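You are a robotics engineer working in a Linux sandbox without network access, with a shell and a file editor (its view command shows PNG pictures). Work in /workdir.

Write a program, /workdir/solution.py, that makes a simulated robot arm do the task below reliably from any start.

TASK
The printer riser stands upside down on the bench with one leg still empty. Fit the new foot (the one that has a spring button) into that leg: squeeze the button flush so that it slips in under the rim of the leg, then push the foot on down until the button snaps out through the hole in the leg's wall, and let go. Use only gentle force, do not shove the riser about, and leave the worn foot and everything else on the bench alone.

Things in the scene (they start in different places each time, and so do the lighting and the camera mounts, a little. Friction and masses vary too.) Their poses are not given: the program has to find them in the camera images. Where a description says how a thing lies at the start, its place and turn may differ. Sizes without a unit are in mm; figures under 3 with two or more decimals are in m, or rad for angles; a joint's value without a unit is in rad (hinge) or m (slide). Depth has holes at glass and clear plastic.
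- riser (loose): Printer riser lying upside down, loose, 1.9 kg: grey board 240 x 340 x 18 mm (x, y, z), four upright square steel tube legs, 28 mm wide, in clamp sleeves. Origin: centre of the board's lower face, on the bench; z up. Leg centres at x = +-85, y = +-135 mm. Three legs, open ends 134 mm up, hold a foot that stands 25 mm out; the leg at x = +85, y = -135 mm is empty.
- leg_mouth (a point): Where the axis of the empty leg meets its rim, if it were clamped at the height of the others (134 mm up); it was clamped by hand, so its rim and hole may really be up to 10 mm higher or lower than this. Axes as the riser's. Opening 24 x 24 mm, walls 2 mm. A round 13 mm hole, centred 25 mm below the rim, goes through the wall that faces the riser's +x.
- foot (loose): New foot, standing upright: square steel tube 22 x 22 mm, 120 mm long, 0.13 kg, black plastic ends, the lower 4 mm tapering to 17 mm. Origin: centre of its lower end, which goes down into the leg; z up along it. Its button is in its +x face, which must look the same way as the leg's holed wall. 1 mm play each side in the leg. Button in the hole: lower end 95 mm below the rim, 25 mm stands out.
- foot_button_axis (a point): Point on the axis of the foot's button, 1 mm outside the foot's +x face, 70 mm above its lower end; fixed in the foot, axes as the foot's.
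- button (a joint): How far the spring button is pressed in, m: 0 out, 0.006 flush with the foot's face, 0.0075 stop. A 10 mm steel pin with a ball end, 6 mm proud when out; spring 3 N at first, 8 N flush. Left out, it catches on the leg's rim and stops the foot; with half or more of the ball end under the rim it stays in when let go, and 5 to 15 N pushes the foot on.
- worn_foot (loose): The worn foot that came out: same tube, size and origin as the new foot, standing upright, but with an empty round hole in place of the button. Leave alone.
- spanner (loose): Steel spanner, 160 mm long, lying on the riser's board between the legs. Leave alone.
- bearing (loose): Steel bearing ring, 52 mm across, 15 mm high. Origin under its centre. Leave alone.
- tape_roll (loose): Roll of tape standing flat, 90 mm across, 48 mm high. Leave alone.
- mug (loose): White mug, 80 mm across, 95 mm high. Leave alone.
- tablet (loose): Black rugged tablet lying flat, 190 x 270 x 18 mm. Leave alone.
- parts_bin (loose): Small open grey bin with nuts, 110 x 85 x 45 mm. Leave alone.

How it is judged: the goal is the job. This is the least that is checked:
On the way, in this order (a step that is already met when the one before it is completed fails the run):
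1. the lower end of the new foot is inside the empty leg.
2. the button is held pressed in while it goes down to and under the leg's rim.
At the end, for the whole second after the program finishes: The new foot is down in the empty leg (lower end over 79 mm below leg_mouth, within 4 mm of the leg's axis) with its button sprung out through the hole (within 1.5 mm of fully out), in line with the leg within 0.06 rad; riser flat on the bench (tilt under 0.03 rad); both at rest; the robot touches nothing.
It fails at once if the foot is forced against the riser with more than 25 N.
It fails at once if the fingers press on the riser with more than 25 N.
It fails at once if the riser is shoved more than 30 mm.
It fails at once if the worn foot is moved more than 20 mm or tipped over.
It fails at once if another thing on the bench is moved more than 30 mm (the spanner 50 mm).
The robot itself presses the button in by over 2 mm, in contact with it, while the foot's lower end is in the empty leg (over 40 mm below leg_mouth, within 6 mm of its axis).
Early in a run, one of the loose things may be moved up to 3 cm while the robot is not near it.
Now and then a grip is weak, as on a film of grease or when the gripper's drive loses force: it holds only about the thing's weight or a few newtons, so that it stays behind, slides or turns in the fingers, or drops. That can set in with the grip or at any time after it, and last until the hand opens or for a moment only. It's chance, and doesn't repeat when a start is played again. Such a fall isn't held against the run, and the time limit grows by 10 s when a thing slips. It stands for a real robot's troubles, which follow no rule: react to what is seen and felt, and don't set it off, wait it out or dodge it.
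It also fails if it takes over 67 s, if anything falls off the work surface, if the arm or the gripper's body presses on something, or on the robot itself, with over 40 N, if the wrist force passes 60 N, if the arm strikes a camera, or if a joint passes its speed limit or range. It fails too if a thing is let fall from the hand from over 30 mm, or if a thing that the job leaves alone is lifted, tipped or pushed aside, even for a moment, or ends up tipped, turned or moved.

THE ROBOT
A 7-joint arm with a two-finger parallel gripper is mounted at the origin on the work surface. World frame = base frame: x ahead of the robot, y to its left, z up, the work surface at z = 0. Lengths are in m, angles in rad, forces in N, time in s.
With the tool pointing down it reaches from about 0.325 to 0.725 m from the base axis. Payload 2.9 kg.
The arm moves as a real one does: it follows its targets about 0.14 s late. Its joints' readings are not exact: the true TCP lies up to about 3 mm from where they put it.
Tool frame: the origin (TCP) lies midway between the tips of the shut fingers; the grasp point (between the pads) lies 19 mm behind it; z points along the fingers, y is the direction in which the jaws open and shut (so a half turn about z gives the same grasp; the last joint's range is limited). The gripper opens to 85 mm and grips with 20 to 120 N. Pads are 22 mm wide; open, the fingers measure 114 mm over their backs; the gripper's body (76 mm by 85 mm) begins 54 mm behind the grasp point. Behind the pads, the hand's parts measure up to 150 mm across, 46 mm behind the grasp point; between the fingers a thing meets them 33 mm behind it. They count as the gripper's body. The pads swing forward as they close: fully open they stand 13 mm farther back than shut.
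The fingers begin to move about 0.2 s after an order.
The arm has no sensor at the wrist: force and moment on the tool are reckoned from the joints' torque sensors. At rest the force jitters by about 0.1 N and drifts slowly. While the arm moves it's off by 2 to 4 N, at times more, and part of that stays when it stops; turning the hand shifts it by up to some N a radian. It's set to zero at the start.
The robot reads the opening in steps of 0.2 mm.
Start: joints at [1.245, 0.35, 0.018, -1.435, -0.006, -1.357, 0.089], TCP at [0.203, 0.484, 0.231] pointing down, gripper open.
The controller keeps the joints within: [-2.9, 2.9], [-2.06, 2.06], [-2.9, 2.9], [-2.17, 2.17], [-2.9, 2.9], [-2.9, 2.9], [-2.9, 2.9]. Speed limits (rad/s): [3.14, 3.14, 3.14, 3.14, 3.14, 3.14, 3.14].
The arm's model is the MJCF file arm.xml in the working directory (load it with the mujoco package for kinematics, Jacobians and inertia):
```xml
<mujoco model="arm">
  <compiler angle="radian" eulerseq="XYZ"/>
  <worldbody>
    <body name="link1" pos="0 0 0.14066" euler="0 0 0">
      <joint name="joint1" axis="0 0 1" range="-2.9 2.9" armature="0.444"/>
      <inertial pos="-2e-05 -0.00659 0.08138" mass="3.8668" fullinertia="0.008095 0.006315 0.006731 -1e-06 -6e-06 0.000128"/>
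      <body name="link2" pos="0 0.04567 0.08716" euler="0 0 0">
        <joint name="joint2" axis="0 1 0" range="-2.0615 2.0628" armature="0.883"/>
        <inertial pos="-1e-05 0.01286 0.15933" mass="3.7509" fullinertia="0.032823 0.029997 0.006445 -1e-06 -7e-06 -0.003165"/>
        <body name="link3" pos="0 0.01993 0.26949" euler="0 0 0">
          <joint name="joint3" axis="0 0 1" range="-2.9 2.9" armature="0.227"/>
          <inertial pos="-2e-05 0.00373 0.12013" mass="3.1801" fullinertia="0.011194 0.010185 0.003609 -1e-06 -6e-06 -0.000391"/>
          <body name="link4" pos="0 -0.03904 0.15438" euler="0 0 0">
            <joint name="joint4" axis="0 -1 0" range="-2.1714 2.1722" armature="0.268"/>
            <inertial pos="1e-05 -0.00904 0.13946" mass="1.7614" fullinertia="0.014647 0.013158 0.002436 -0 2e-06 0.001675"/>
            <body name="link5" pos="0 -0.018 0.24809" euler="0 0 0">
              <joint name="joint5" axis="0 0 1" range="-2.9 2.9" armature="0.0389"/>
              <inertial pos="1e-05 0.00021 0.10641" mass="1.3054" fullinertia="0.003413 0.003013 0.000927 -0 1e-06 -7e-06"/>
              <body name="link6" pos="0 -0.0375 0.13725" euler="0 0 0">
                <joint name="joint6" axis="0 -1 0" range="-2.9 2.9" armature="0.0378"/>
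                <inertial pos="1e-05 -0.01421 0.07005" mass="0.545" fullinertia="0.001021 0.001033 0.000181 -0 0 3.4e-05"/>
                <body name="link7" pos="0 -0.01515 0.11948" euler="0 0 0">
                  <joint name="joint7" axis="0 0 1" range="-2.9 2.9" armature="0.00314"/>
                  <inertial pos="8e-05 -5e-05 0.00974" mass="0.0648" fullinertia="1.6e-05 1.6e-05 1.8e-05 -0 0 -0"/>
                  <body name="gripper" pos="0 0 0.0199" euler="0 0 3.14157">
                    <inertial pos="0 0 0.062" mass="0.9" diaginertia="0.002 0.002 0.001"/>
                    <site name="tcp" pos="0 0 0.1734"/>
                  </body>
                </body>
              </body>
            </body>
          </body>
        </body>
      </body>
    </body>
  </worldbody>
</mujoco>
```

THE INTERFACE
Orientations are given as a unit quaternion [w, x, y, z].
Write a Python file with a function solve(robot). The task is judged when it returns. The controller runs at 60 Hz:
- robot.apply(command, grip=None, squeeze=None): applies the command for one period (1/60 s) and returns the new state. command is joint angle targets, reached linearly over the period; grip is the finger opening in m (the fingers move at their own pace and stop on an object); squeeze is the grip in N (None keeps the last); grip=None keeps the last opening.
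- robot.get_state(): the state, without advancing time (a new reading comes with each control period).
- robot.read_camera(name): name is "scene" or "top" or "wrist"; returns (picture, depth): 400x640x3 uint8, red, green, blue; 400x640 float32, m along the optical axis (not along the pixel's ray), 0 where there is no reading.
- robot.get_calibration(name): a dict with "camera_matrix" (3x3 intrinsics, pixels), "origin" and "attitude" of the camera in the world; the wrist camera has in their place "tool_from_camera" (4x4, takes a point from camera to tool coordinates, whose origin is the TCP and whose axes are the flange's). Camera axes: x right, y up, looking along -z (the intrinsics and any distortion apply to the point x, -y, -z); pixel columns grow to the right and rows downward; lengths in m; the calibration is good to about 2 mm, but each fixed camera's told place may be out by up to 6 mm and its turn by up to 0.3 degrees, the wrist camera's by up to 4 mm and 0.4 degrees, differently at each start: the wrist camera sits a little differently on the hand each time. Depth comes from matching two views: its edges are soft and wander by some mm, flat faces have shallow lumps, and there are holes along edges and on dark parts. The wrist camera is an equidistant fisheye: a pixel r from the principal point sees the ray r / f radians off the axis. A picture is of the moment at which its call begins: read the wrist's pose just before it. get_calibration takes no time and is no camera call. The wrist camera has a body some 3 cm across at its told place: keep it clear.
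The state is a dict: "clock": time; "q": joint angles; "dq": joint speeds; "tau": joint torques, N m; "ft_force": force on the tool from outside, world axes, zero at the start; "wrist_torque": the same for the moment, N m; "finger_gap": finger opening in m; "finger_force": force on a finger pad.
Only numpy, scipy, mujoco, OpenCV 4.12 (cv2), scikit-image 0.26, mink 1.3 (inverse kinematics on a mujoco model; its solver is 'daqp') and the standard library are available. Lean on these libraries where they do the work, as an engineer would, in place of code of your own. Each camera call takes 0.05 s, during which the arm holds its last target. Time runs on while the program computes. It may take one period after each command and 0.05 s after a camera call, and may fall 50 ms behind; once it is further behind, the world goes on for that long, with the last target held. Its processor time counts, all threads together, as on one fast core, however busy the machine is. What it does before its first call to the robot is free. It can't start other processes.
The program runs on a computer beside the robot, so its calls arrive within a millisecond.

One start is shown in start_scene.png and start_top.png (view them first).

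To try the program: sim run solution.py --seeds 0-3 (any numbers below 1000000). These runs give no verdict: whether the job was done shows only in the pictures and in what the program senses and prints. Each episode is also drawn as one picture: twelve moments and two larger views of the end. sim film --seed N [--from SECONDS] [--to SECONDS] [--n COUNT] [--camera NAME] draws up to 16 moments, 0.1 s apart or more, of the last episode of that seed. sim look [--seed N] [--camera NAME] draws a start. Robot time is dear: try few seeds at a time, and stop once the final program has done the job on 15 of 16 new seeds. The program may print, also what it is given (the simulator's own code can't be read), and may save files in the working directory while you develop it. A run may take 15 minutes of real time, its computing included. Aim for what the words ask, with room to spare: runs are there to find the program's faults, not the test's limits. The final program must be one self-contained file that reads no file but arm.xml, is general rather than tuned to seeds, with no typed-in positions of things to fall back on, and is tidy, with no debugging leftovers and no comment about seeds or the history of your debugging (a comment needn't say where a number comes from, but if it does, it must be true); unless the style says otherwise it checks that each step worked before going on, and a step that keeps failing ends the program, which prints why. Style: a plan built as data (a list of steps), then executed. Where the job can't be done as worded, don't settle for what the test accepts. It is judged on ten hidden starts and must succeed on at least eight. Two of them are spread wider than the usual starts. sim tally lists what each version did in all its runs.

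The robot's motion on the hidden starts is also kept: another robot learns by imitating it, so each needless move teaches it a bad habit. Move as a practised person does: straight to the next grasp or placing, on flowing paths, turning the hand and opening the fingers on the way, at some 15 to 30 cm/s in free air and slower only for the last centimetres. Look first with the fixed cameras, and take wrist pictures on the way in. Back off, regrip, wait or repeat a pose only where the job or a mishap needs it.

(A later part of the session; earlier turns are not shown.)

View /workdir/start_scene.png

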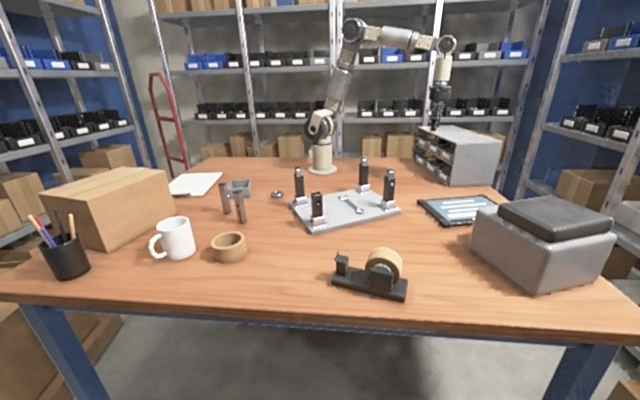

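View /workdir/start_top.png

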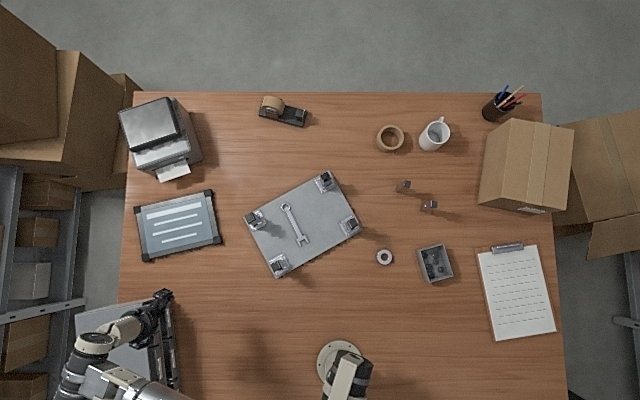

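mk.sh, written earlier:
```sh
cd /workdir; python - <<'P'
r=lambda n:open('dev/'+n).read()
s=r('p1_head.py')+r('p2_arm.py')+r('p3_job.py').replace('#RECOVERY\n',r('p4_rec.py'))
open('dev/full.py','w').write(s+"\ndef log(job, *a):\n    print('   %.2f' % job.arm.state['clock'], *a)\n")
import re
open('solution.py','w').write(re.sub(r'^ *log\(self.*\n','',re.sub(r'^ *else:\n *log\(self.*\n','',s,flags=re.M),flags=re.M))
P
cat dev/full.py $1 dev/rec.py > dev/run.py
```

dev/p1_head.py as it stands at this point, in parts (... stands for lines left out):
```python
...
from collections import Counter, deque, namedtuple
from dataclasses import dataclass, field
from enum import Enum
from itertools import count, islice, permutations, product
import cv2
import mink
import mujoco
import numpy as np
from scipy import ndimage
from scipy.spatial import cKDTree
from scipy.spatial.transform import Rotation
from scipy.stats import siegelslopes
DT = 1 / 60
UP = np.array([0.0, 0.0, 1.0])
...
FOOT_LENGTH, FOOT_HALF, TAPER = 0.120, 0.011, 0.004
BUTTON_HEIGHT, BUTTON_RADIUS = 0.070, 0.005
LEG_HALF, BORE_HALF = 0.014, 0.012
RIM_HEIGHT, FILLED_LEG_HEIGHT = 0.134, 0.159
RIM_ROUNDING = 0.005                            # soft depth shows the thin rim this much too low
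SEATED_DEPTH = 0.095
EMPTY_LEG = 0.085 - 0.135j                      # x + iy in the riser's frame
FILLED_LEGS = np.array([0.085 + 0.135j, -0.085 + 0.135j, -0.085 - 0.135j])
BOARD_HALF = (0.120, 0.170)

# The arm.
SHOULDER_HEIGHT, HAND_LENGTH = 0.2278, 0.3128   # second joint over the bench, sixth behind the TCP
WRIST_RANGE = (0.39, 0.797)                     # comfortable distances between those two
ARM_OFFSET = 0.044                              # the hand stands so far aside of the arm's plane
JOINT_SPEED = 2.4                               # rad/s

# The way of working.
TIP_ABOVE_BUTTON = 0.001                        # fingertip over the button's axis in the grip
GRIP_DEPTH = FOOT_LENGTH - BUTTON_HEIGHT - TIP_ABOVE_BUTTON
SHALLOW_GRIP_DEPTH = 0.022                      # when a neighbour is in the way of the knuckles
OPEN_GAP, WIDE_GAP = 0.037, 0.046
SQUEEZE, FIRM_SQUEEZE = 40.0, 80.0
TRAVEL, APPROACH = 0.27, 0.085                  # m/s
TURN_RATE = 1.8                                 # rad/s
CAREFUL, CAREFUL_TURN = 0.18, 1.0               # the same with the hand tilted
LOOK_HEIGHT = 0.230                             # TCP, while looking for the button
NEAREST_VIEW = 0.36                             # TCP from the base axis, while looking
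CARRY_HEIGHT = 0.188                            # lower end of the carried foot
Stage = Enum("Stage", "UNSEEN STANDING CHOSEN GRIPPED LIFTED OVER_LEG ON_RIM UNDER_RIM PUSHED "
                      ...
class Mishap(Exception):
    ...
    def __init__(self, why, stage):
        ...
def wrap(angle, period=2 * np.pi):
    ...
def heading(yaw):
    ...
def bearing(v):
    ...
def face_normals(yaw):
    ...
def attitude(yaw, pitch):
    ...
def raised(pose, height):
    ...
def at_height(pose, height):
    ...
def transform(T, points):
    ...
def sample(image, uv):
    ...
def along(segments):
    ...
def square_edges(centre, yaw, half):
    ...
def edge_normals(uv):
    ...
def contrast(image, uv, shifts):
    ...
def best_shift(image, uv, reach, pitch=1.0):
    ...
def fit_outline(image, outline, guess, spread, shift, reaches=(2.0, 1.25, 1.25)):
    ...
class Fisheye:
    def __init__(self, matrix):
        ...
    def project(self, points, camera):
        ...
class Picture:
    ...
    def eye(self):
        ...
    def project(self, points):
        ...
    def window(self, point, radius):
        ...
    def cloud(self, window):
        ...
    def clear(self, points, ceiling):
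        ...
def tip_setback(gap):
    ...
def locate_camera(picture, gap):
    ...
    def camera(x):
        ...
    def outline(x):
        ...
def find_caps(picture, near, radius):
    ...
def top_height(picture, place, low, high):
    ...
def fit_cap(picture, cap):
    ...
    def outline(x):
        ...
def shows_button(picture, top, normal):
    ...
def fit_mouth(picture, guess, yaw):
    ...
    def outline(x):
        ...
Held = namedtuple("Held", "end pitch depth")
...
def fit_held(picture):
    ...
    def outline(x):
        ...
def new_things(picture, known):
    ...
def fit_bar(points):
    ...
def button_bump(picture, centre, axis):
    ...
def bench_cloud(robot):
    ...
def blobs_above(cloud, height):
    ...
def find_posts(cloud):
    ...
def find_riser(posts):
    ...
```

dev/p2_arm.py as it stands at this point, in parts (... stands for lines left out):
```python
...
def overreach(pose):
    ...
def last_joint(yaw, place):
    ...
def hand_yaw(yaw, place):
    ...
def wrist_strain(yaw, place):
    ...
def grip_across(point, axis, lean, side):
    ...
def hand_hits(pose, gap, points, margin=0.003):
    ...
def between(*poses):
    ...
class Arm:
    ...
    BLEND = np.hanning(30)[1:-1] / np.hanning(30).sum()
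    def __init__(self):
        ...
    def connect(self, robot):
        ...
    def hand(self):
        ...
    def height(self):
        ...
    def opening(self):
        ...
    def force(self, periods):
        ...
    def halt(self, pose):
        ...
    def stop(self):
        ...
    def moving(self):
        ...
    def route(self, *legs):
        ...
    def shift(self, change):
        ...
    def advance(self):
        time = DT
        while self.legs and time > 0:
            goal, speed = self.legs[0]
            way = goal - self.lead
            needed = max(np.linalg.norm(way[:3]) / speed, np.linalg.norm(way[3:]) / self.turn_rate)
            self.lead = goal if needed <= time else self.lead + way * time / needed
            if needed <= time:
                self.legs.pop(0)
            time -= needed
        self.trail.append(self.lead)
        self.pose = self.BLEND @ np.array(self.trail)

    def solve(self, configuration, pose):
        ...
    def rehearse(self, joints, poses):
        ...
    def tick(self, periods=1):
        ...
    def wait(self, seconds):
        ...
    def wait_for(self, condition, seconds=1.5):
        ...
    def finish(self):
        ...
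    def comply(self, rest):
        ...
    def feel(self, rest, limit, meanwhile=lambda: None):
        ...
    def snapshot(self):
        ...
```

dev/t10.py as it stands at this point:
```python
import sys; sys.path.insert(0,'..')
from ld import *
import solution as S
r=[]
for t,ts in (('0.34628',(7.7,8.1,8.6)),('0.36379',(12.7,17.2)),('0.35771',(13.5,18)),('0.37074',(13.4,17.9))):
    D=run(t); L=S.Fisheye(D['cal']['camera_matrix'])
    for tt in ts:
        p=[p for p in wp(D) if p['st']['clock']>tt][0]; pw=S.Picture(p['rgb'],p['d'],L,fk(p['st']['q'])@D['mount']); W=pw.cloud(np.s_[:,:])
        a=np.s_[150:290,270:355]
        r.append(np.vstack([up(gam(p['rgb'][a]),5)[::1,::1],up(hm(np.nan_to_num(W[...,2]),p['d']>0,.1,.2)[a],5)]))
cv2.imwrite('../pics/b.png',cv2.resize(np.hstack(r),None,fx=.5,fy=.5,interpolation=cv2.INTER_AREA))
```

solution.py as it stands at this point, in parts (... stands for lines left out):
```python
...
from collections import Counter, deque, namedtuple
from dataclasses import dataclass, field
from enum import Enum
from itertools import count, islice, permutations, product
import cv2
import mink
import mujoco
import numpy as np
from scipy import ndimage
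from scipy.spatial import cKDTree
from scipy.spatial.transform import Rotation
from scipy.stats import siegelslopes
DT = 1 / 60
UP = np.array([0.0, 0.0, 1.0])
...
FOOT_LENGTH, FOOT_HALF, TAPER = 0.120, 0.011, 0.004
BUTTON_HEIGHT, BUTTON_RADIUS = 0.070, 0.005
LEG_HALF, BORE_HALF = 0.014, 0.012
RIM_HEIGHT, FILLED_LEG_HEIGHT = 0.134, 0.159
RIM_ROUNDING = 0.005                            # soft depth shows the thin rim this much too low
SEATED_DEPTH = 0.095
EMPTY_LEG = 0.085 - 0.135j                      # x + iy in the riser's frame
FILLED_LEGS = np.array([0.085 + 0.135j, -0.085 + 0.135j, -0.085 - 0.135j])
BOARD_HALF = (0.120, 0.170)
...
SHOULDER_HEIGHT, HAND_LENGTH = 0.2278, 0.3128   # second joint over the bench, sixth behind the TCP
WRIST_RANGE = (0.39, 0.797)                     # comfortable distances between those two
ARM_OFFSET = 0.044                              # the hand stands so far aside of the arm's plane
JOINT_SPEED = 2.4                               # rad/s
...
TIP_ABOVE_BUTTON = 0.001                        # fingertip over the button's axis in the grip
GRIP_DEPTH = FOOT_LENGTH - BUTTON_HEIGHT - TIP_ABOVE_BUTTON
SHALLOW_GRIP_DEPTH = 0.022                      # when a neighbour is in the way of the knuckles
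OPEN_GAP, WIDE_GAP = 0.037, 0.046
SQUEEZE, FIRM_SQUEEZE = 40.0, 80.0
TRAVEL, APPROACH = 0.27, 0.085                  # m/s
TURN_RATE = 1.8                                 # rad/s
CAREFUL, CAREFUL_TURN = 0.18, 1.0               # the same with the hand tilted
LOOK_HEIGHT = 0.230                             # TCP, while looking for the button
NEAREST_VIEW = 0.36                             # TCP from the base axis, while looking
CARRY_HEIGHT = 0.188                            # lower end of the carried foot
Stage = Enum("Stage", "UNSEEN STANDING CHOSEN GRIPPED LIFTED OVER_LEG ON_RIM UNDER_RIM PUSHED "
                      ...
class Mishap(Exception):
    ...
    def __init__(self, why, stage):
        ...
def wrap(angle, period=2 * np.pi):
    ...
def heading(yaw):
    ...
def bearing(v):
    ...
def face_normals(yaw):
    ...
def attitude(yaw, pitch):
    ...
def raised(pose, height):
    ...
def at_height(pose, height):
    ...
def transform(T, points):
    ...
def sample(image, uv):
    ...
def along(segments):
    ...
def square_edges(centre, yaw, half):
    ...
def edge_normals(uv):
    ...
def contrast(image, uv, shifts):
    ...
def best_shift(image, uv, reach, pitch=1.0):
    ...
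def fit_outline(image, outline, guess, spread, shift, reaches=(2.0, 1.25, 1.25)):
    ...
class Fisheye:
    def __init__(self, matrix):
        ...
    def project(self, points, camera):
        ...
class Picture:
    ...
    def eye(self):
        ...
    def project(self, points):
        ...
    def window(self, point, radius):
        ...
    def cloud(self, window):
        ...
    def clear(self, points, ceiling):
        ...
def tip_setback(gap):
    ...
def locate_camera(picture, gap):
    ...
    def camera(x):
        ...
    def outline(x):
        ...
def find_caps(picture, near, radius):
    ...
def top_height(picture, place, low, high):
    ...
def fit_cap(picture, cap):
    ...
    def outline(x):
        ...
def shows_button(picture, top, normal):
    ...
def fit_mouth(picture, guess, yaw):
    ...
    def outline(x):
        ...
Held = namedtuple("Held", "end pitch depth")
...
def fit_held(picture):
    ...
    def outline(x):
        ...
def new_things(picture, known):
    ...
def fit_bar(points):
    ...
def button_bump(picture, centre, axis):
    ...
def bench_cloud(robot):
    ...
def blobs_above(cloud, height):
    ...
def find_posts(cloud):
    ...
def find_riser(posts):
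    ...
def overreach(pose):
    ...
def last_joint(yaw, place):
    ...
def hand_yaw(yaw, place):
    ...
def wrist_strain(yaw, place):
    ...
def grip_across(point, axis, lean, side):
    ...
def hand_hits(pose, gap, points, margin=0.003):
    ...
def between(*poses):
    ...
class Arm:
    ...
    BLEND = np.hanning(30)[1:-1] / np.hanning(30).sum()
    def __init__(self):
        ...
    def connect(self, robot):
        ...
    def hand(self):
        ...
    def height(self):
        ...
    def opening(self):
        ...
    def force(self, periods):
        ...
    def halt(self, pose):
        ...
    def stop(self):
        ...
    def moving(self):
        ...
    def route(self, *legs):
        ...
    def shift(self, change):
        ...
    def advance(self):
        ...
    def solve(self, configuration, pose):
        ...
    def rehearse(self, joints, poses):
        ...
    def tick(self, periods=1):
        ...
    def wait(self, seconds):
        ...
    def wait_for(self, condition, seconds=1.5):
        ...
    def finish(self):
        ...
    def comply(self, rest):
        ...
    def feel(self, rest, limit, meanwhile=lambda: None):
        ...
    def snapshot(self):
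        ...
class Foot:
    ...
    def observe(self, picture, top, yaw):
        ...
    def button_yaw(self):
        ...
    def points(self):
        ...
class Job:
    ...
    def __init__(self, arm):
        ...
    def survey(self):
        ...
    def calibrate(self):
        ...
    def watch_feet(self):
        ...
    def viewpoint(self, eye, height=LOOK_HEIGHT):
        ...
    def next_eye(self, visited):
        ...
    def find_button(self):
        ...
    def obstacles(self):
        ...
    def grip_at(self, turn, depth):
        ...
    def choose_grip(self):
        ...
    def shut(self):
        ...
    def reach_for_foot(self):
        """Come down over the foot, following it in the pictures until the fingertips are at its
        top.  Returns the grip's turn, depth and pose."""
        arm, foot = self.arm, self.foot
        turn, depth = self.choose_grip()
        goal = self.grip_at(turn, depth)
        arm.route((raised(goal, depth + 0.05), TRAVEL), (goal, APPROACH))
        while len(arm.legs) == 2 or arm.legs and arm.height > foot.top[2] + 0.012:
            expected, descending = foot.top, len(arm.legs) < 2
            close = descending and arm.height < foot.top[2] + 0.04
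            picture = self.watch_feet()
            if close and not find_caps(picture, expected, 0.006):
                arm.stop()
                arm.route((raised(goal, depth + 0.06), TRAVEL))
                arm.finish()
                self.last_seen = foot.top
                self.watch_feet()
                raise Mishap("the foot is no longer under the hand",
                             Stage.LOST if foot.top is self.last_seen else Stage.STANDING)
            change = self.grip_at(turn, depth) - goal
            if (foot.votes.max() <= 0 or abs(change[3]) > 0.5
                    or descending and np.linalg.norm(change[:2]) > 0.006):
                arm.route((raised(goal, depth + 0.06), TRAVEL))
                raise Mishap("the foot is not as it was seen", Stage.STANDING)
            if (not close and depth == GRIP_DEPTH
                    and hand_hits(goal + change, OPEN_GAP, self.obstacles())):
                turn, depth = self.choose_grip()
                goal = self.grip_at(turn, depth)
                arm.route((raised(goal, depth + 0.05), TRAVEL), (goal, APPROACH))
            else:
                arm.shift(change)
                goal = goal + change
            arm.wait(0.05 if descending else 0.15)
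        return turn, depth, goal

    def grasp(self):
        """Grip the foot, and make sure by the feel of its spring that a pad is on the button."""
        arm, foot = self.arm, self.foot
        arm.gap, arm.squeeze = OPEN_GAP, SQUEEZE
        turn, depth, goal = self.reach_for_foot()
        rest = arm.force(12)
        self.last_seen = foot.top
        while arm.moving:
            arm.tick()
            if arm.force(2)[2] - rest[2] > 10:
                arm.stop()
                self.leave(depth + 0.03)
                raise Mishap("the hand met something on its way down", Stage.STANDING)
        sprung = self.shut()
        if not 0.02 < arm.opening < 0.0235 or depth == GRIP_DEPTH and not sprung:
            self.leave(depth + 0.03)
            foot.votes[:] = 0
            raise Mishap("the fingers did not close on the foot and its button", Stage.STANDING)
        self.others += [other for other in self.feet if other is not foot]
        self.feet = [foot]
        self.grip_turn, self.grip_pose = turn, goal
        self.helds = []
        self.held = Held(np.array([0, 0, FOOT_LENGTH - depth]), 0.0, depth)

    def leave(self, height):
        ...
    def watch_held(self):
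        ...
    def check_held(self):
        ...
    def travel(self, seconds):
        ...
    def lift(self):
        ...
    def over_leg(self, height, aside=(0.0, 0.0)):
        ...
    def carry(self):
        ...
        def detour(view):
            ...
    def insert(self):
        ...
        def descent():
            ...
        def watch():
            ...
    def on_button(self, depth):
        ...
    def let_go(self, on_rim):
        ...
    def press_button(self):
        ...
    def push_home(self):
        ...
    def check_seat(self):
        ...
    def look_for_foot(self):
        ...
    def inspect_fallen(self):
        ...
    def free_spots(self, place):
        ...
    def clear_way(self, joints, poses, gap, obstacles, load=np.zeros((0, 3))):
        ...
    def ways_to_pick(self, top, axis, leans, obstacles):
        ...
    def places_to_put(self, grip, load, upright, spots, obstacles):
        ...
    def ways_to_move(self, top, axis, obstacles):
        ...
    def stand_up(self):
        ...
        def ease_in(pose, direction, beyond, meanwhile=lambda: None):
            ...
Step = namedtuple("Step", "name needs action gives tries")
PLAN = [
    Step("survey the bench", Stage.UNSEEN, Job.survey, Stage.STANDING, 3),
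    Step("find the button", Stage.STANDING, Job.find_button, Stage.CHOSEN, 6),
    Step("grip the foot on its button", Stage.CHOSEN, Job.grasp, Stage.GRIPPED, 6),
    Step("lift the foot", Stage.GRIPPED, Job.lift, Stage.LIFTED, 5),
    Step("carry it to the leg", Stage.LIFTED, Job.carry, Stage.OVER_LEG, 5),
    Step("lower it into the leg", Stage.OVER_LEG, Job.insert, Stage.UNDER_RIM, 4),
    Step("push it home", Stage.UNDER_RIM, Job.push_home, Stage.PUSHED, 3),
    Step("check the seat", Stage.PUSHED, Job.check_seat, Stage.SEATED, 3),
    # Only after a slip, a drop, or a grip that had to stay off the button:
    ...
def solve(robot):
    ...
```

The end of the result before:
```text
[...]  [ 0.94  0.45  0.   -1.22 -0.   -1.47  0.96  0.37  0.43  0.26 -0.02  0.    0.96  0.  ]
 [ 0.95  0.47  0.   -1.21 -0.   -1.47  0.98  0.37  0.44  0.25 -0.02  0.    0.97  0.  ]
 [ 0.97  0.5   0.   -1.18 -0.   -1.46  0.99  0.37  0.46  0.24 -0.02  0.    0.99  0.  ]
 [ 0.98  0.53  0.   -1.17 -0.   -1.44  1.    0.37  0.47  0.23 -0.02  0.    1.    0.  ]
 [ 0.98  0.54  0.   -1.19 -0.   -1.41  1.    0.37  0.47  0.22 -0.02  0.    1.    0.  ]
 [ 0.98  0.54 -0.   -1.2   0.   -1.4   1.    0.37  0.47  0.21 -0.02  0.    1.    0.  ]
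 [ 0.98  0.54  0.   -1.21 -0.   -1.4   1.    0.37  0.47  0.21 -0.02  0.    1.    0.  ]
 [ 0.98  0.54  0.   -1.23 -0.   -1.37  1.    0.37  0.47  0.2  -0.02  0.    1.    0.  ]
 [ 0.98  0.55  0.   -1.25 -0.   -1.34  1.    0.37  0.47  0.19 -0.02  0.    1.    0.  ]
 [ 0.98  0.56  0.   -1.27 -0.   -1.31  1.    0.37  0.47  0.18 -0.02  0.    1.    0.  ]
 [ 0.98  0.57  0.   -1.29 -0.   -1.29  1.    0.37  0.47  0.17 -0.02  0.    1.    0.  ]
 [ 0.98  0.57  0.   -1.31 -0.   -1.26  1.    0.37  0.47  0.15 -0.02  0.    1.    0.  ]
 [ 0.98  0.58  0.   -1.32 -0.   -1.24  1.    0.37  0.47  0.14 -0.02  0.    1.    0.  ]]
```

```bash
cd /workdir && python - <<'E'
def sub(f,a,b):
    s=open(f).read(); assert s.count(a)==1,(f,a,s.count(a)); open(f,'w').write(s.replace(a,b))
h,a='dev/p1_head.py','dev/p2_arm.py'
sub(h,'''JOINT_SPEED = 2.4 ''','''KEEP_OUT = 0.33                                 # paths bend round the base at this radius
JOINT_SPEED = 2.4 ''')
sub(a,'''            self.lead = goal if needed <= time else self.lead + way * time / needed
            if needed <= time:
                self.legs.pop(0)
''','''            if needed <= time:
                self.lead = self.legs.pop(0)[0]
            else:
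                nearest = min(KEEP_OUT, np.hypot(*self.lead[:2]), np.hypot(*goal[:2]))
                self.lead = self.lead + way * time / needed
                self.lead[:2] *= max(nearest / np.hypot(*self.lead[:2]), 1.0)
''')
E
sh dev/mk.sh; cd dev; OMP_NUM_THREADS=1 OPENBLAS_NUM_THREADS=1 python kin.py
```

```text
shallow 0.015 max [2.4   3.098 0.    0.   ]
[[326.      0.406   0.676   0.049   2.4     3.098   0.      0.   ]]
```

```bash
cd /workdir && python -m pyflakes solution.py; awk 'length>100{print FILENAME": "FNR": "length}' solution.py; md5sum solution.py; sim run solution.py --seeds 35-39
```

```text
3ca63561b6c3a0831a09802fc2070069  solution.py
seed 35: ran (18.67 s)
  peaks (forces smoothed over 0.04 s; joint_speed as a share of its limit): {'wrist_N': 8.25, 'joint_speed': 0.57}
  printed:
    The foot is fitted.
seed 36: ran (17.99 s, 0.09 s of it while the program computed)
  peaks (forces smoothed over 0.04 s; joint_speed as a share of its limit): {'wrist_N': 5.53, 'joint_speed': 0.55}
  printed:
    The foot is fitted.
seed 37: ran (22.92 s)
  peaks (forces smoothed over 0.04 s; joint_speed as a share of its limit): {'wrist_N': 10.22, 'joint_speed': 0.34}
  printed:
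    At 4.1 s, could not grip the foot on its button: the foot is no longer under the hand.
    The foot is fitted.
seed 38: ran (19.38 s)
  peaks (forces smoothed over 0.04 s; joint_speed as a share of its limit): {'wrist_N': 6.68, 'joint_speed': 0.49}
  printed:
    The foot is fitted.
seed 39: ran (21.13 s)
  peaks (forces smoothed over 0.04 s; joint_speed as a share of its limit): {'wrist_N': 5.76, 'joint_speed': 0.63}
  printed:
    At 4.4 s, could not grip the foot on its button: the foot is no longer under the hand.
    The foot is fitted.
seed 35 drawn, picture: /workdir/pics/film_89_35.png
seed 36 drawn, picture: /workdir/pics/film_89_36.png
seed 37 drawn, picture: /workdir/pics/film_89_37.png
seed 38 drawn, picture: /workdir/pics/film_89_38.png
seed 39 drawn, picture: /workdir/pics/film_89_39.png
5 run
```

```bash
cd /workdir && sim film --seed 37 --from 2.9 --to 4.3 --n 12 --camera wrist; sim film --seed 39 --from 3.2 --to 4.6 --n 12 --camera wrist
```

```text
picture: /workdir/pics/part_4_37.png
picture: /workdir/pics/part_5_39.png
```

View /workdir/pics/part_4_37.png

View /workdir/pics/part_5_39.png

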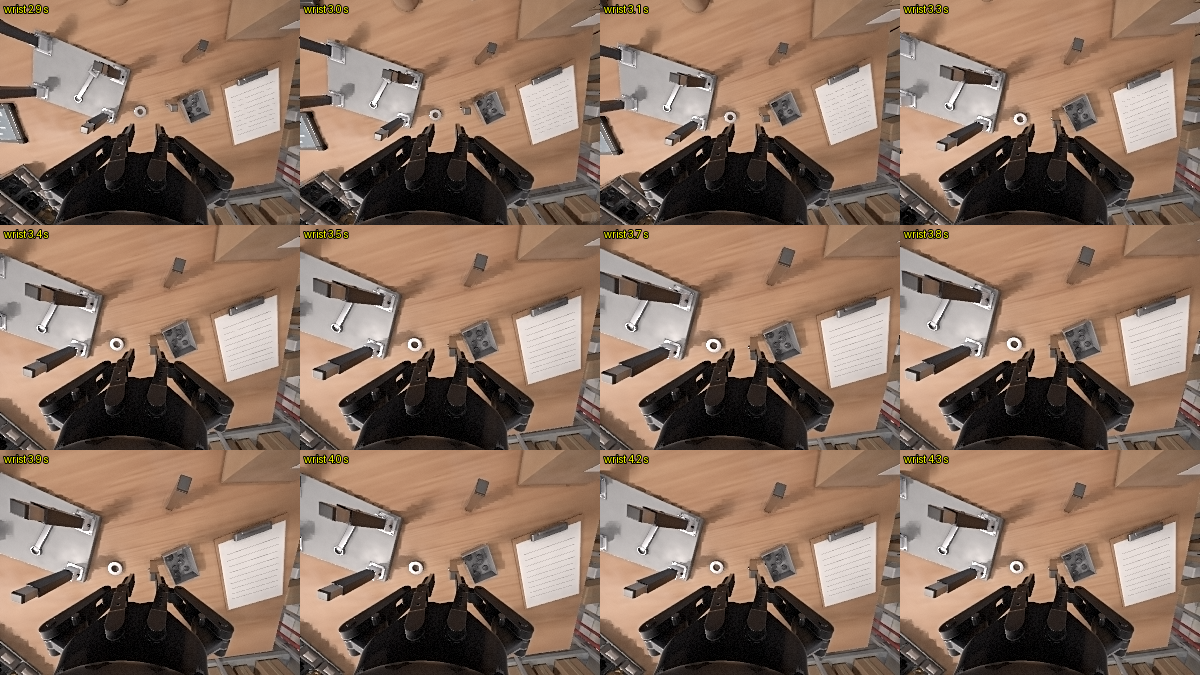

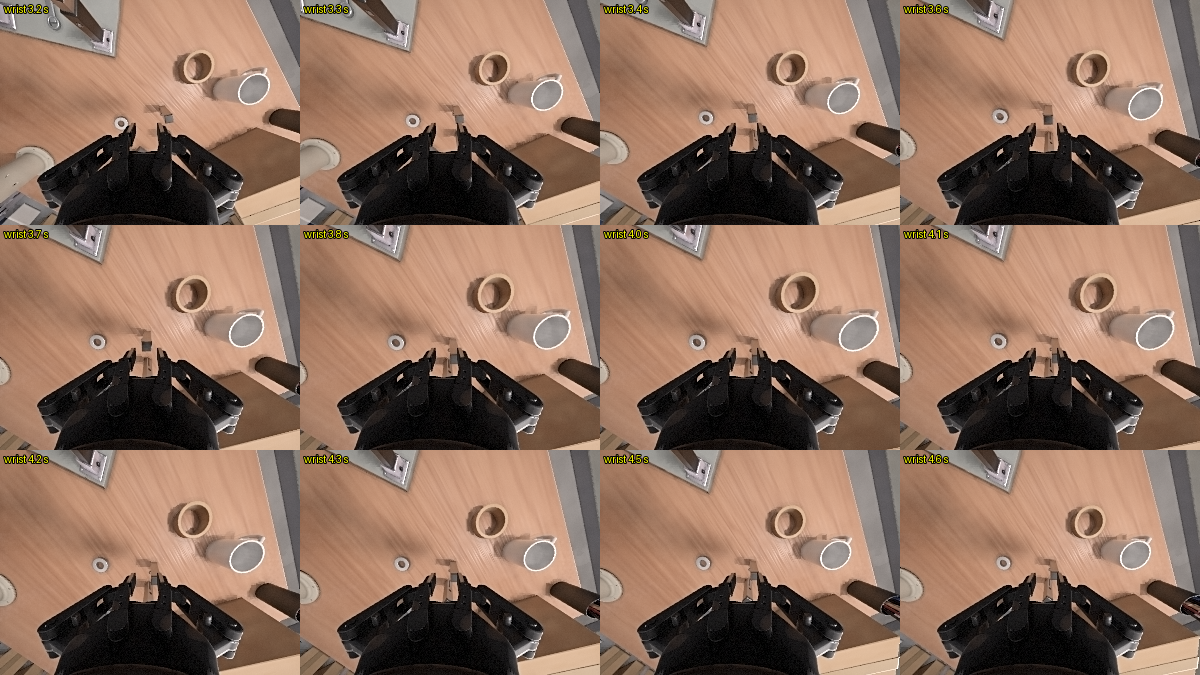

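```bash
cd /workdir && python - <<'E'
def sub(f,a,b):
    s=open(f).read(); assert s.count(a)==1,(f,a,s.count(a)); open(f,'w').write(s.replace(a,b))
j='dev/p3_job.py'
sub(j,'''                arm.stop()
                arm.route((raised(goal, depth + 0.06), TRAVEL))
                arm.finish()
''','''                # Rise, and step back so that the fingers do not hide it.
                arm.stop()
                above = raised(goal, depth + 0.06)
                arm.route((above, TRAVEL), (above - np.r_[0.035 * heading(goal[3]), 0, 0], TRAVEL))
                arm.finish()
''')
E
sh dev/mk.sh; python -m pyflakes solution.py; awk 'length>100{print FILENAME": "FNR": "length}' solution.py; md5sum solution.py; sim run solution.py --seeds 37,40,41,42,43 | grep -v drawn
```

```text
634ad6afed6bb7216161a387c96ed206  solution.py
seed 37: ran (18.35 s)
  peaks (forces smoothed over 0.04 s; joint_speed as a share of its limit): {'wrist_N': 10.87, 'joint_speed': 0.27}
  printed:
    At 4.2 s, could not grip the foot on its button: the foot is no longer under the hand.
    The foot is fitted.
seed 40: ran (19.7 s)
  peaks (forces smoothed over 0.04 s; joint_speed as a share of its limit): {'wrist_N': 6.46, 'joint_speed': 0.28}
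  printed:
    The foot is fitted.
seed 41: ran (17.75 s)
  peaks (forces smoothed over 0.04 s; joint_speed as a share of its limit): {'wrist_N': 6.55, 'joint_speed': 0.28}
  printed:
    The foot is fitted.
seed 42: ran (23.77 s)
  peaks (forces smoothed over 0.04 s; joint_speed as a share of its limit): {'wrist_N': 8.72, 'joint_speed': 0.69}
  printed:
    The foot is fitted.
seed 43: ran (22.77 s, 0.11 s of it while the program computed)
  peaks (forces smoothed over 0.04 s; joint_speed as a share of its limit): {'wrist_N': 10.09, 'joint_speed': 0.73}
  printed:
    At 6.7 s, could not lift the foot: the grip was weak.
    The foot is fitted.
5 run
```

```bash
cd /workdir && sim run solution.py --seeds 44-49 | grep -v drawn; ls -t pics | head -14
```

```text
seed 44: ran (20.23 s)
  peaks (forces smoothed over 0.04 s; joint_speed as a share of its limit): {'wrist_N': 6.64, 'joint_speed': 0.6}
  printed:
    The foot is fitted.
seed 45: ran (19.07 s)
  peaks (forces smoothed over 0.04 s; joint_speed as a share of its limit): {'wrist_N': 6.75, 'joint_speed': 0.55}
  printed:
    The foot is fitted.
seed 46: ran (17.37 s)
  peaks (forces smoothed over 0.04 s; joint_speed as a share of its limit): {'wrist_N': 8.4, 'joint_speed': 0.7}
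  printed:
    At 3.4 s, could not grip the foot on its button: the foot is not as it was seen.
    The foot is fitted.
seed 47: ran (17.52 s)
  peaks (forces smoothed over 0.04 s; joint_speed as a share of its limit): {'wrist_N': 8.09, 'joint_speed': 0.37}
  printed:
    At 3.5 s, could not grip the foot on its button: the foot is not as it was seen.
    The foot is fitted.
seed 48: ran (16.78 s)
  peaks (forces smoothed over 0.04 s; joint_speed as a share of its limit): {'wrist_N': 9.66, 'joint_speed': 0.3}
  printed:
    The foot is fitted.
seed 49: ran (19.98 s)
  peaks (forces smoothed over 0.04 s; joint_speed as a share of its limit): {'wrist_N': 6.8, 'joint_speed': 0.39}
  printed:
    The foot is fitted.
6 run
film_100_49.png
film_100_48.png
film_100_47.png
film_100_46.png
film_100_45.png
film_100_44.png
film_94_43.png
film_94_42.png
film_94_41.png
film_94_40.png
film_94_37.png
part_5_39.png
part_4_37.png
film_89_39.png
```

View /workdir/pics/film_94_42.png

View /workdir/pics/film_94_43.png

```bash
cd /workdir && sim run solution.py --seeds 50-55 | grep -v drawn; sim tally | tail -8; md5sum solution.py
```

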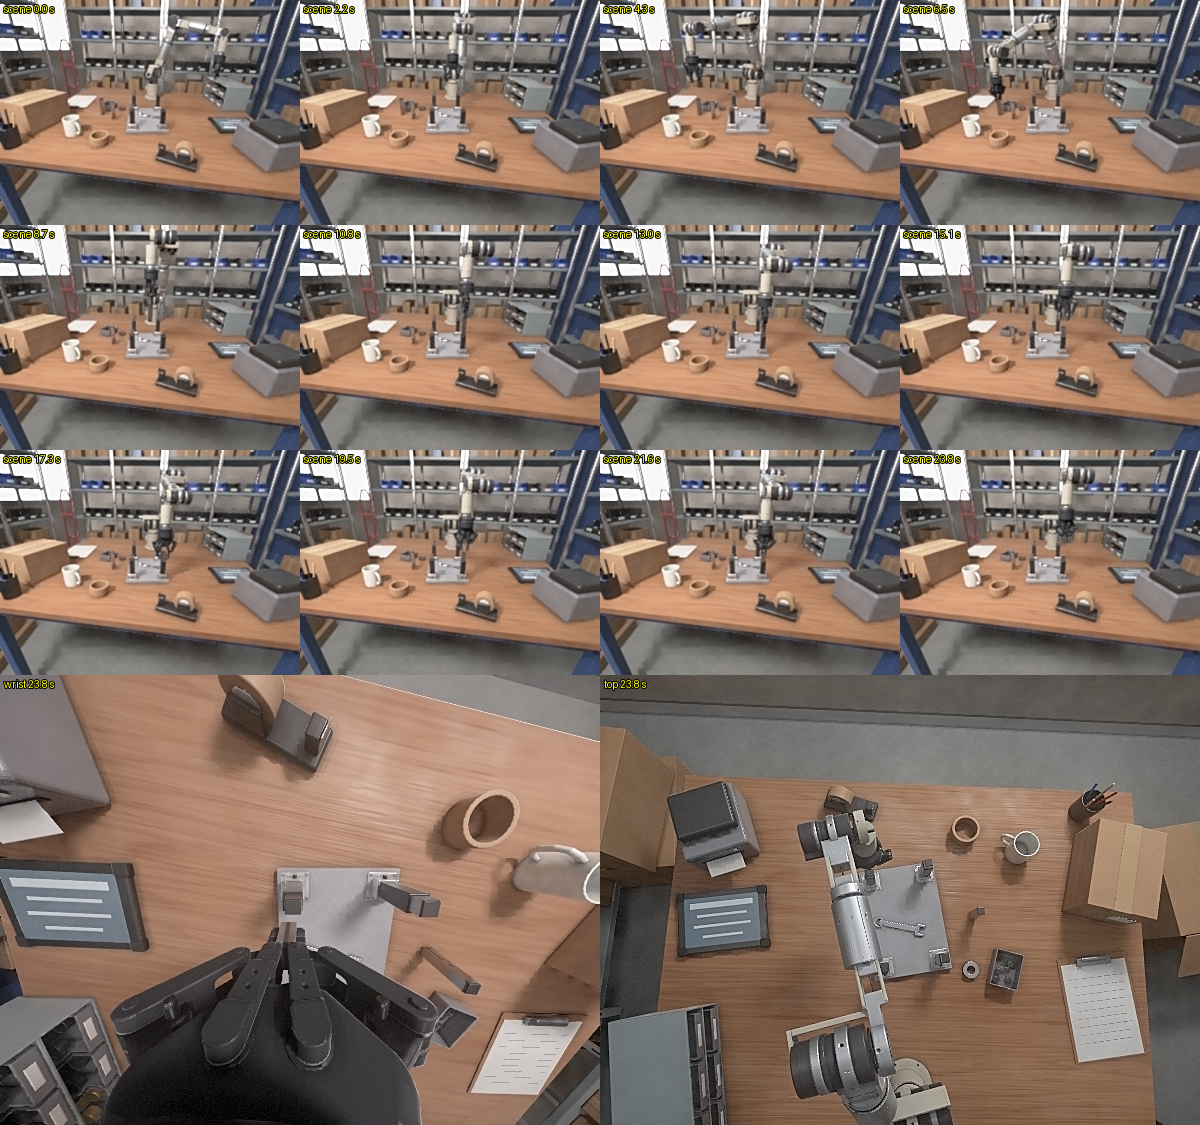

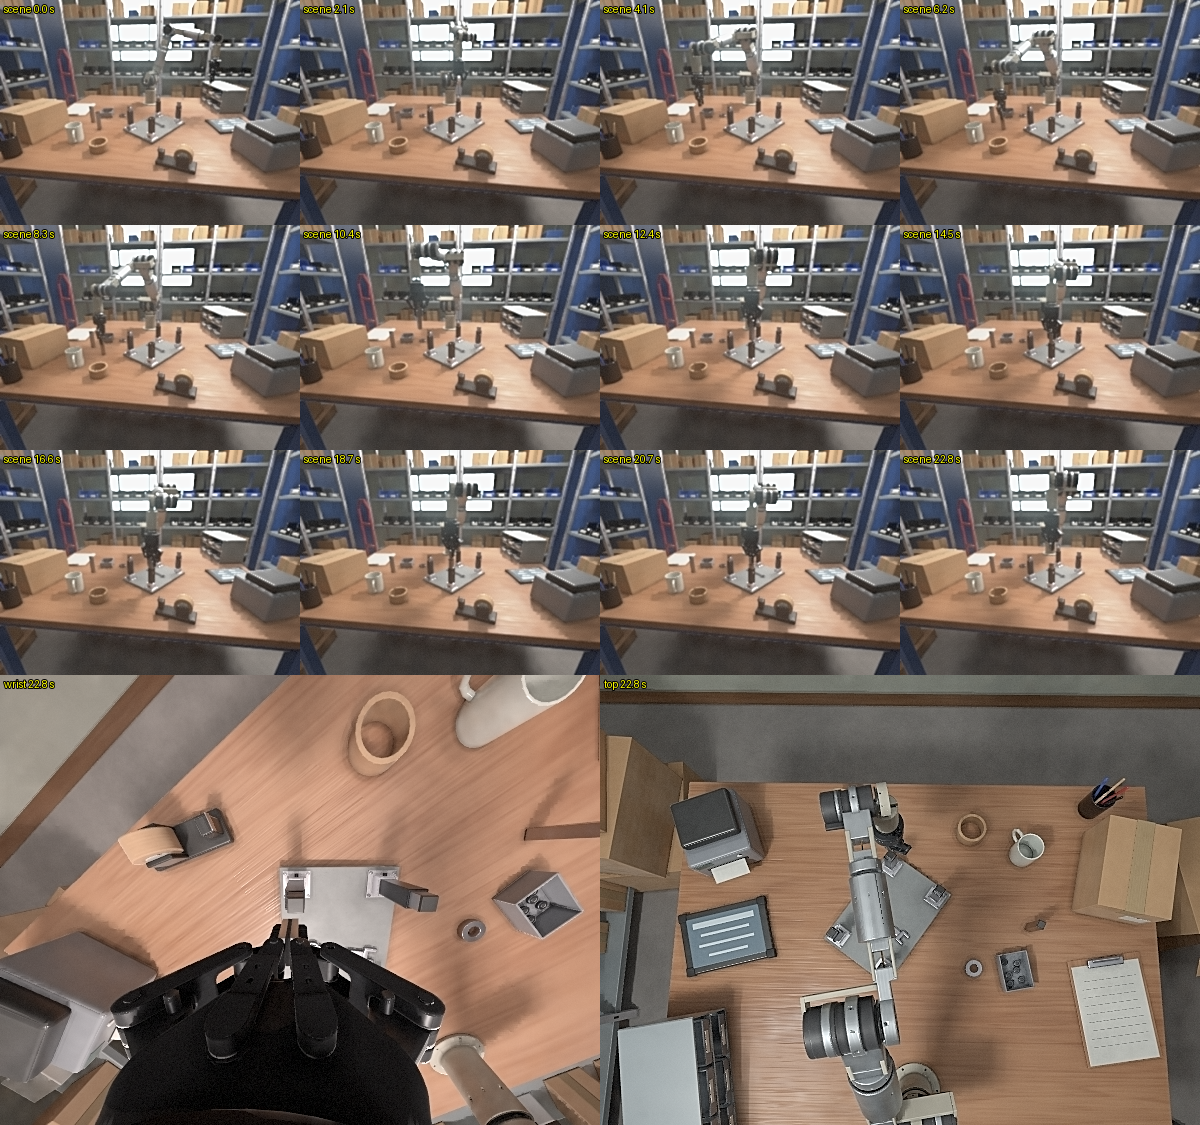

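```text
seed 50: ran (19.29 s, 0.06 s of it while the program computed)
  peaks (forces smoothed over 0.04 s; joint_speed as a share of its limit): {'wrist_N': 6.81, 'joint_speed': 0.58}
  printed:
    The foot is fitted.
seed 51: ran (17.37 s, 0.07 s of it while the program computed)
  peaks (forces smoothed over 0.04 s; joint_speed as a share of its limit): {'wrist_N': 7.22, 'joint_speed': 0.65}
  printed:
    The foot is fitted.
seed 52: ran (17.44 s, 0.06 s of it while the program computed)
  peaks (forces smoothed over 0.04 s; joint_speed as a share of its limit): {'wrist_N': 6.96, 'joint_speed': 0.72}
  printed:
    At 3.4 s, could not grip the foot on its button: the foot is not as it was seen.
    The foot is fitted.
seed 53: ran (17.7 s)
  peaks (forces smoothed over 0.04 s; joint_speed as a share of its limit): {'wrist_N': 9.13, 'joint_speed': 0.53}
  printed:
    The foot is fitted.
seed 54: ran (21.32 s)
  peaks (forces smoothed over 0.04 s; joint_speed as a share of its limit): {'wrist_N': 13.26, 'joint_speed': 0.38}
  printed:
    At 6.3 s, could not lift the foot: the grip was weak.
    The foot is fitted.
seed 55: ran (20.32 s)
  peaks (forces smoothed over 0.04 s; joint_speed as a share of its limit): {'wrist_N': 7.16, 'joint_speed': 0.59}
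  printed:
    The foot is fitted.
6 run
version 14, dev/run.py: 4 runs, on seeds 16,25-27; peak wrist force 10 N, highest fall 144 mm, largest shift of a thing to be left alone 16 mm
version 15, dev/run.py: 2 runs, on seeds 28-29; peak wrist force 29 N, highest fall 3 mm, largest shift of a thing to be left alone 0 mm
version 16, dev/run.py: 2 runs, on seeds 25,30; peak wrist force 10 N, highest fall 143 mm, largest shift of a thing to be left alone 57 mm
version 17, dev/run.py: 3 runs, on seeds 28-29,31; peak wrist force 12 N, highest fall 36 mm, largest shift of a thing to be left alone 1 mm
version 18, solution.py: 4 runs, on seeds 32-35; peak wrist force 12 N, highest fall 4 mm, largest shift of a thing to be left alone 3 mm
version 19, dev/run.py: 1 runs, on seeds 35; peak wrist force 10 N, highest fall 4 mm, largest shift of a thing to be left alone 2 mm
version 20, solution.py: 5 runs, on seeds 35-39; peak wrist force 10 N, highest fall 4 mm, largest shift of a thing to be left alone 0 mm
version 21, solution.py as it stands: 17 runs, on seeds 37,40-55; peak wrist force 13 N, highest fall 4 mm, largest shift of a thing to be left alone 4 mm
634ad6afed6bb7216161a387c96ed206  solution.py
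```

```bash
cd /workdir && sim tally --help | head; sim film --help | head -20; sim film --seed 54 --from 0 --to 21.3 --n 2 --camera top; python -c "
import cv2,glob,os
f=max(glob.glob('pics/part_*_54.png'),key=os.path.getmtime); print(f,cv2.imread(f).shape)"
```

```text
usage: sim tally [-h] [program]

positional arguments:
  program

options:
  -h, --help  show this help message and exit
usage: sim film [-h] [--seed SEED] [--from START] [--to STOP] [--n N]
                [--camera CAMERA]

options:
  -h, --help       show this help message and exit
  --seed SEED
  --from START
  --to STOP
  --n N
  --camera CAMERA
picture: /workdir/pics/part_6_54.png
pics/part_6_54.png (450, 1200, 3)
```

```bash
cd /workdir && cat > dev/diffs.py <<'E'
import subprocess,cv2,numpy as np
ends={37:18.3,40:19.7,41:17.7,42:23.7,43:22.7,44:20.2,45:19,46:17.3,47:17.5,48:16.7,49:19.9,50:19.2,51:17.3,52:17.4,53:17.7,54:21.3,55:20.3}
ims=[]
for s,e in ends.items():
    f=subprocess.run(f'sim film --seed {s} --from 4.5 --to {e} --n 2 --camera top',shell=True,capture_output=True,text=True).stdout.split()[-1]
    im=cv2.imread(f).astype(int); w=im.shape[1]//2
    if not ims: print(im.shape); cv2.imwrite('pics/c.png',im.astype(np.uint8))
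    a,b=im[:,:w],im[:,w:]
    d=np.clip(128+2*(b-a),0,255).astype(np.uint8)[90:330,150:480].copy(); cv2.putText(d,str(s),(3,15),0,.6,(0,0,255),2); ims.append(d)
while len(ims)%5: ims.append(ims[0]*0)
cv2.imwrite('pics/b.png',np.vstack([np.hstack(ims[i:i+5]) for i in range(0,len(ims),5)]))
E
python dev/diffs.py
```

View /workdir/pics/b.png

```text
(450, 1200, 3)
```

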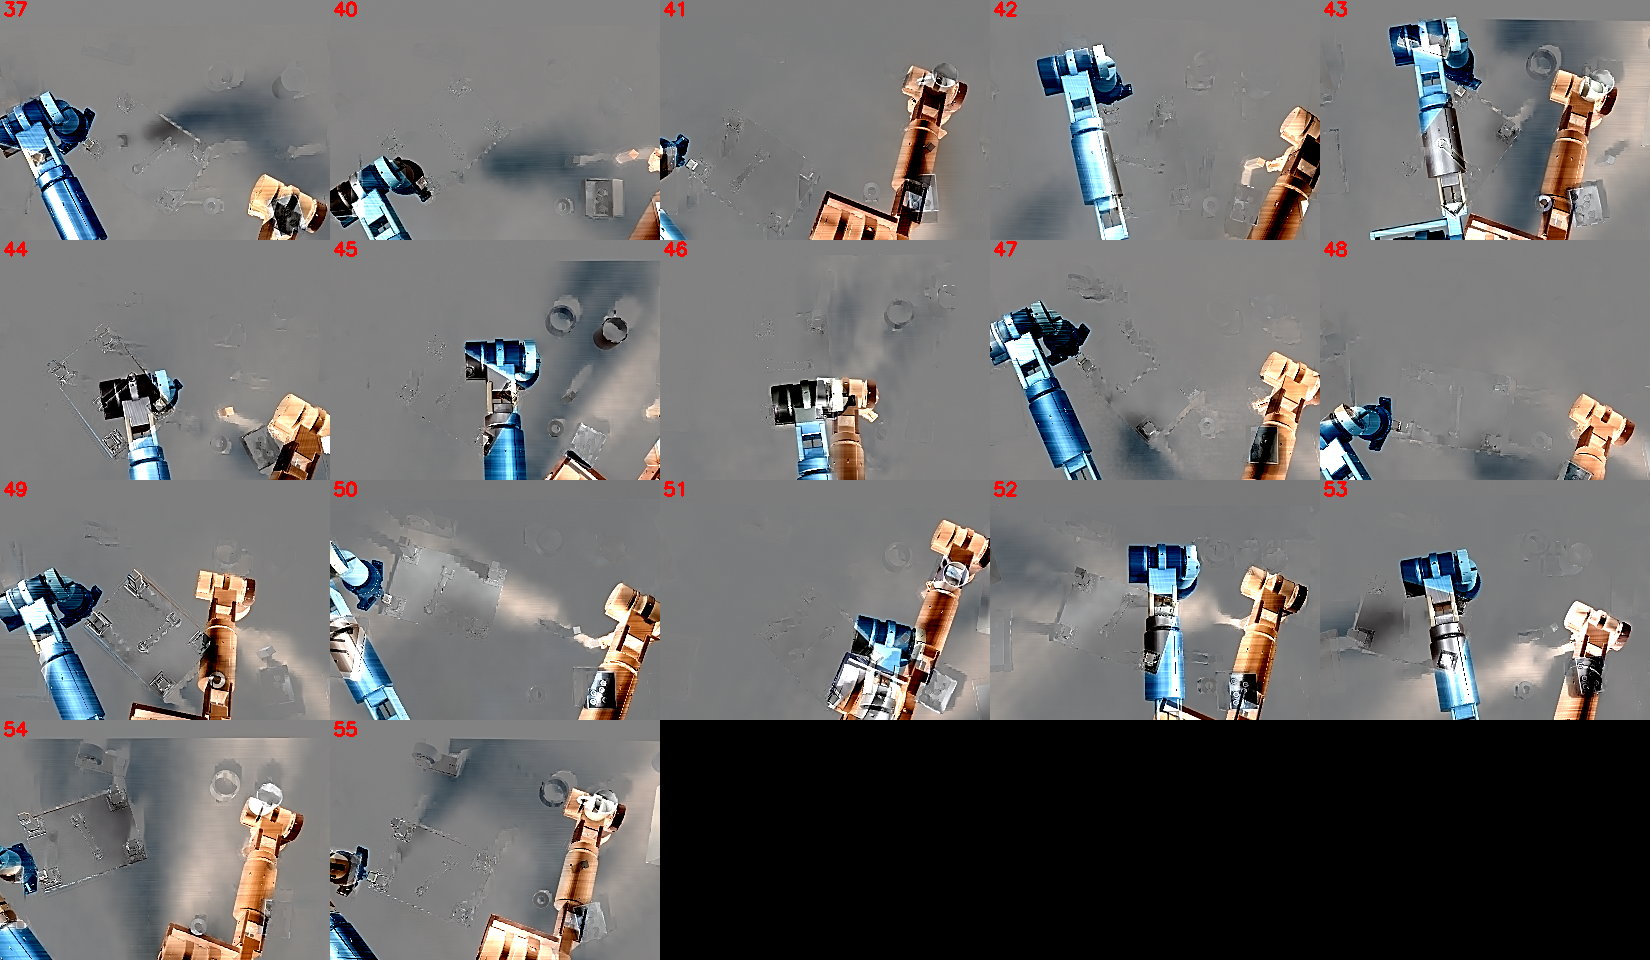

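```bash
cd /workdir && sed -n 1,62p solution.py; grep -n -i -E 'seed|debug|log\(|open\(|pickle|TODO' solution.py; grep -n 'from_xml_path\|print(' solution.py; md5sum solution.py
```

```text
"""Fit the new spring-button foot into the empty leg of the printer riser.

The foot is gripped from above with the tip of one pad on its button, so that the
grip itself holds the button flush.  It is lowered into the leg until the fingertips
meet the rim, let go, and pushed home with the shut fingers.  PLAN, at the end of
the file, lists the steps, those that mend a slip or a drop included.

A hand pose is [x, y, z, yaw, pitch] of the TCP.  Yaw is the heading of the tool's x
axis, on which side the wrist camera sits; pitch swings the fingers from straight
down towards that heading.
"""
from collections import Counter, deque, namedtuple
from dataclasses import dataclass, field
from enum import Enum
from itertools import count, islice, permutations, product

import cv2
import mink
import mujoco
import numpy as np
from scipy import ndimage
from scipy.spatial import cKDTree
from scipy.spatial.transform import Rotation
from scipy.stats import siegelslopes

DT = 1 / 60
UP = np.array([0.0, 0.0, 1.0])

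# The parts, m.
FOOT_LENGTH, FOOT_HALF, TAPER = 0.120, 0.011, 0.004
BUTTON_HEIGHT, BUTTON_RADIUS = 0.070, 0.005
LEG_HALF, BORE_HALF = 0.014, 0.012
RIM_HEIGHT, FILLED_LEG_HEIGHT = 0.134, 0.159
RIM_ROUNDING = 0.005                            # soft depth shows the thin rim this much too low
SEATED_DEPTH = 0.095
EMPTY_LEG = 0.085 - 0.135j                      # x + iy in the riser's frame
FILLED_LEGS = np.array([0.085 + 0.135j, -0.085 + 0.135j, -0.085 - 0.135j])
BOARD_HALF = (0.120, 0.170)

# The arm.
SHOULDER_HEIGHT, HAND_LENGTH = 0.2278, 0.3128   # second joint over the bench, sixth behind the TCP
WRIST_RANGE = (0.39, 0.797)                     # comfortable distances between those two
ARM_OFFSET = 0.044                              # the hand stands so far aside of the arm's plane
KEEP_OUT = 0.33                                 # paths bend round the base at this radius
JOINT_SPEED = 2.4                               # rad/s

# The way of working.
TIP_ABOVE_BUTTON = 0.001                        # fingertip over the button's axis in the grip
GRIP_DEPTH = FOOT_LENGTH - BUTTON_HEIGHT - TIP_ABOVE_BUTTON
SHALLOW_GRIP_DEPTH = 0.022                      # when a neighbour is in the way of the knuckles
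OPEN_GAP, WIDE_GAP = 0.037, 0.046
SQUEEZE, FIRM_SQUEEZE = 40.0, 80.0
TRAVEL, APPROACH = 0.27, 0.085                  # m/s
TURN_RATE = 1.8                                 # rad/s
CAREFUL, CAREFUL_TURN = 0.18, 1.0               # the same with the hand tilted
LOOK_HEIGHT = 0.230                             # TCP, while looking for the button
NEAREST_VIEW = 0.36                             # TCP from the base axis, while looking
CARRY_HEIGHT = 0.188                            # lower end of the carried foot


# What is known of the new foot.  Each step of the plan starts from one of these.
Stage = Enum("Stage", "UNSEEN STANDING CHOSEN GRIPPED LIFTED OVER_LEG ON_RIM UNDER_RIM PUSHED "
621:        self.model = mujoco.MjModel.from_xml_path("arm.xml")
1474:            print(f"Gave up: {why}." if step is None else
1484:            print(f"At {arm.state['clock']:.1f} s, {why}.")
1485:    print("The foot is fitted.")
634ad6afed6bb7216161a387c96ed206  solution.py
```

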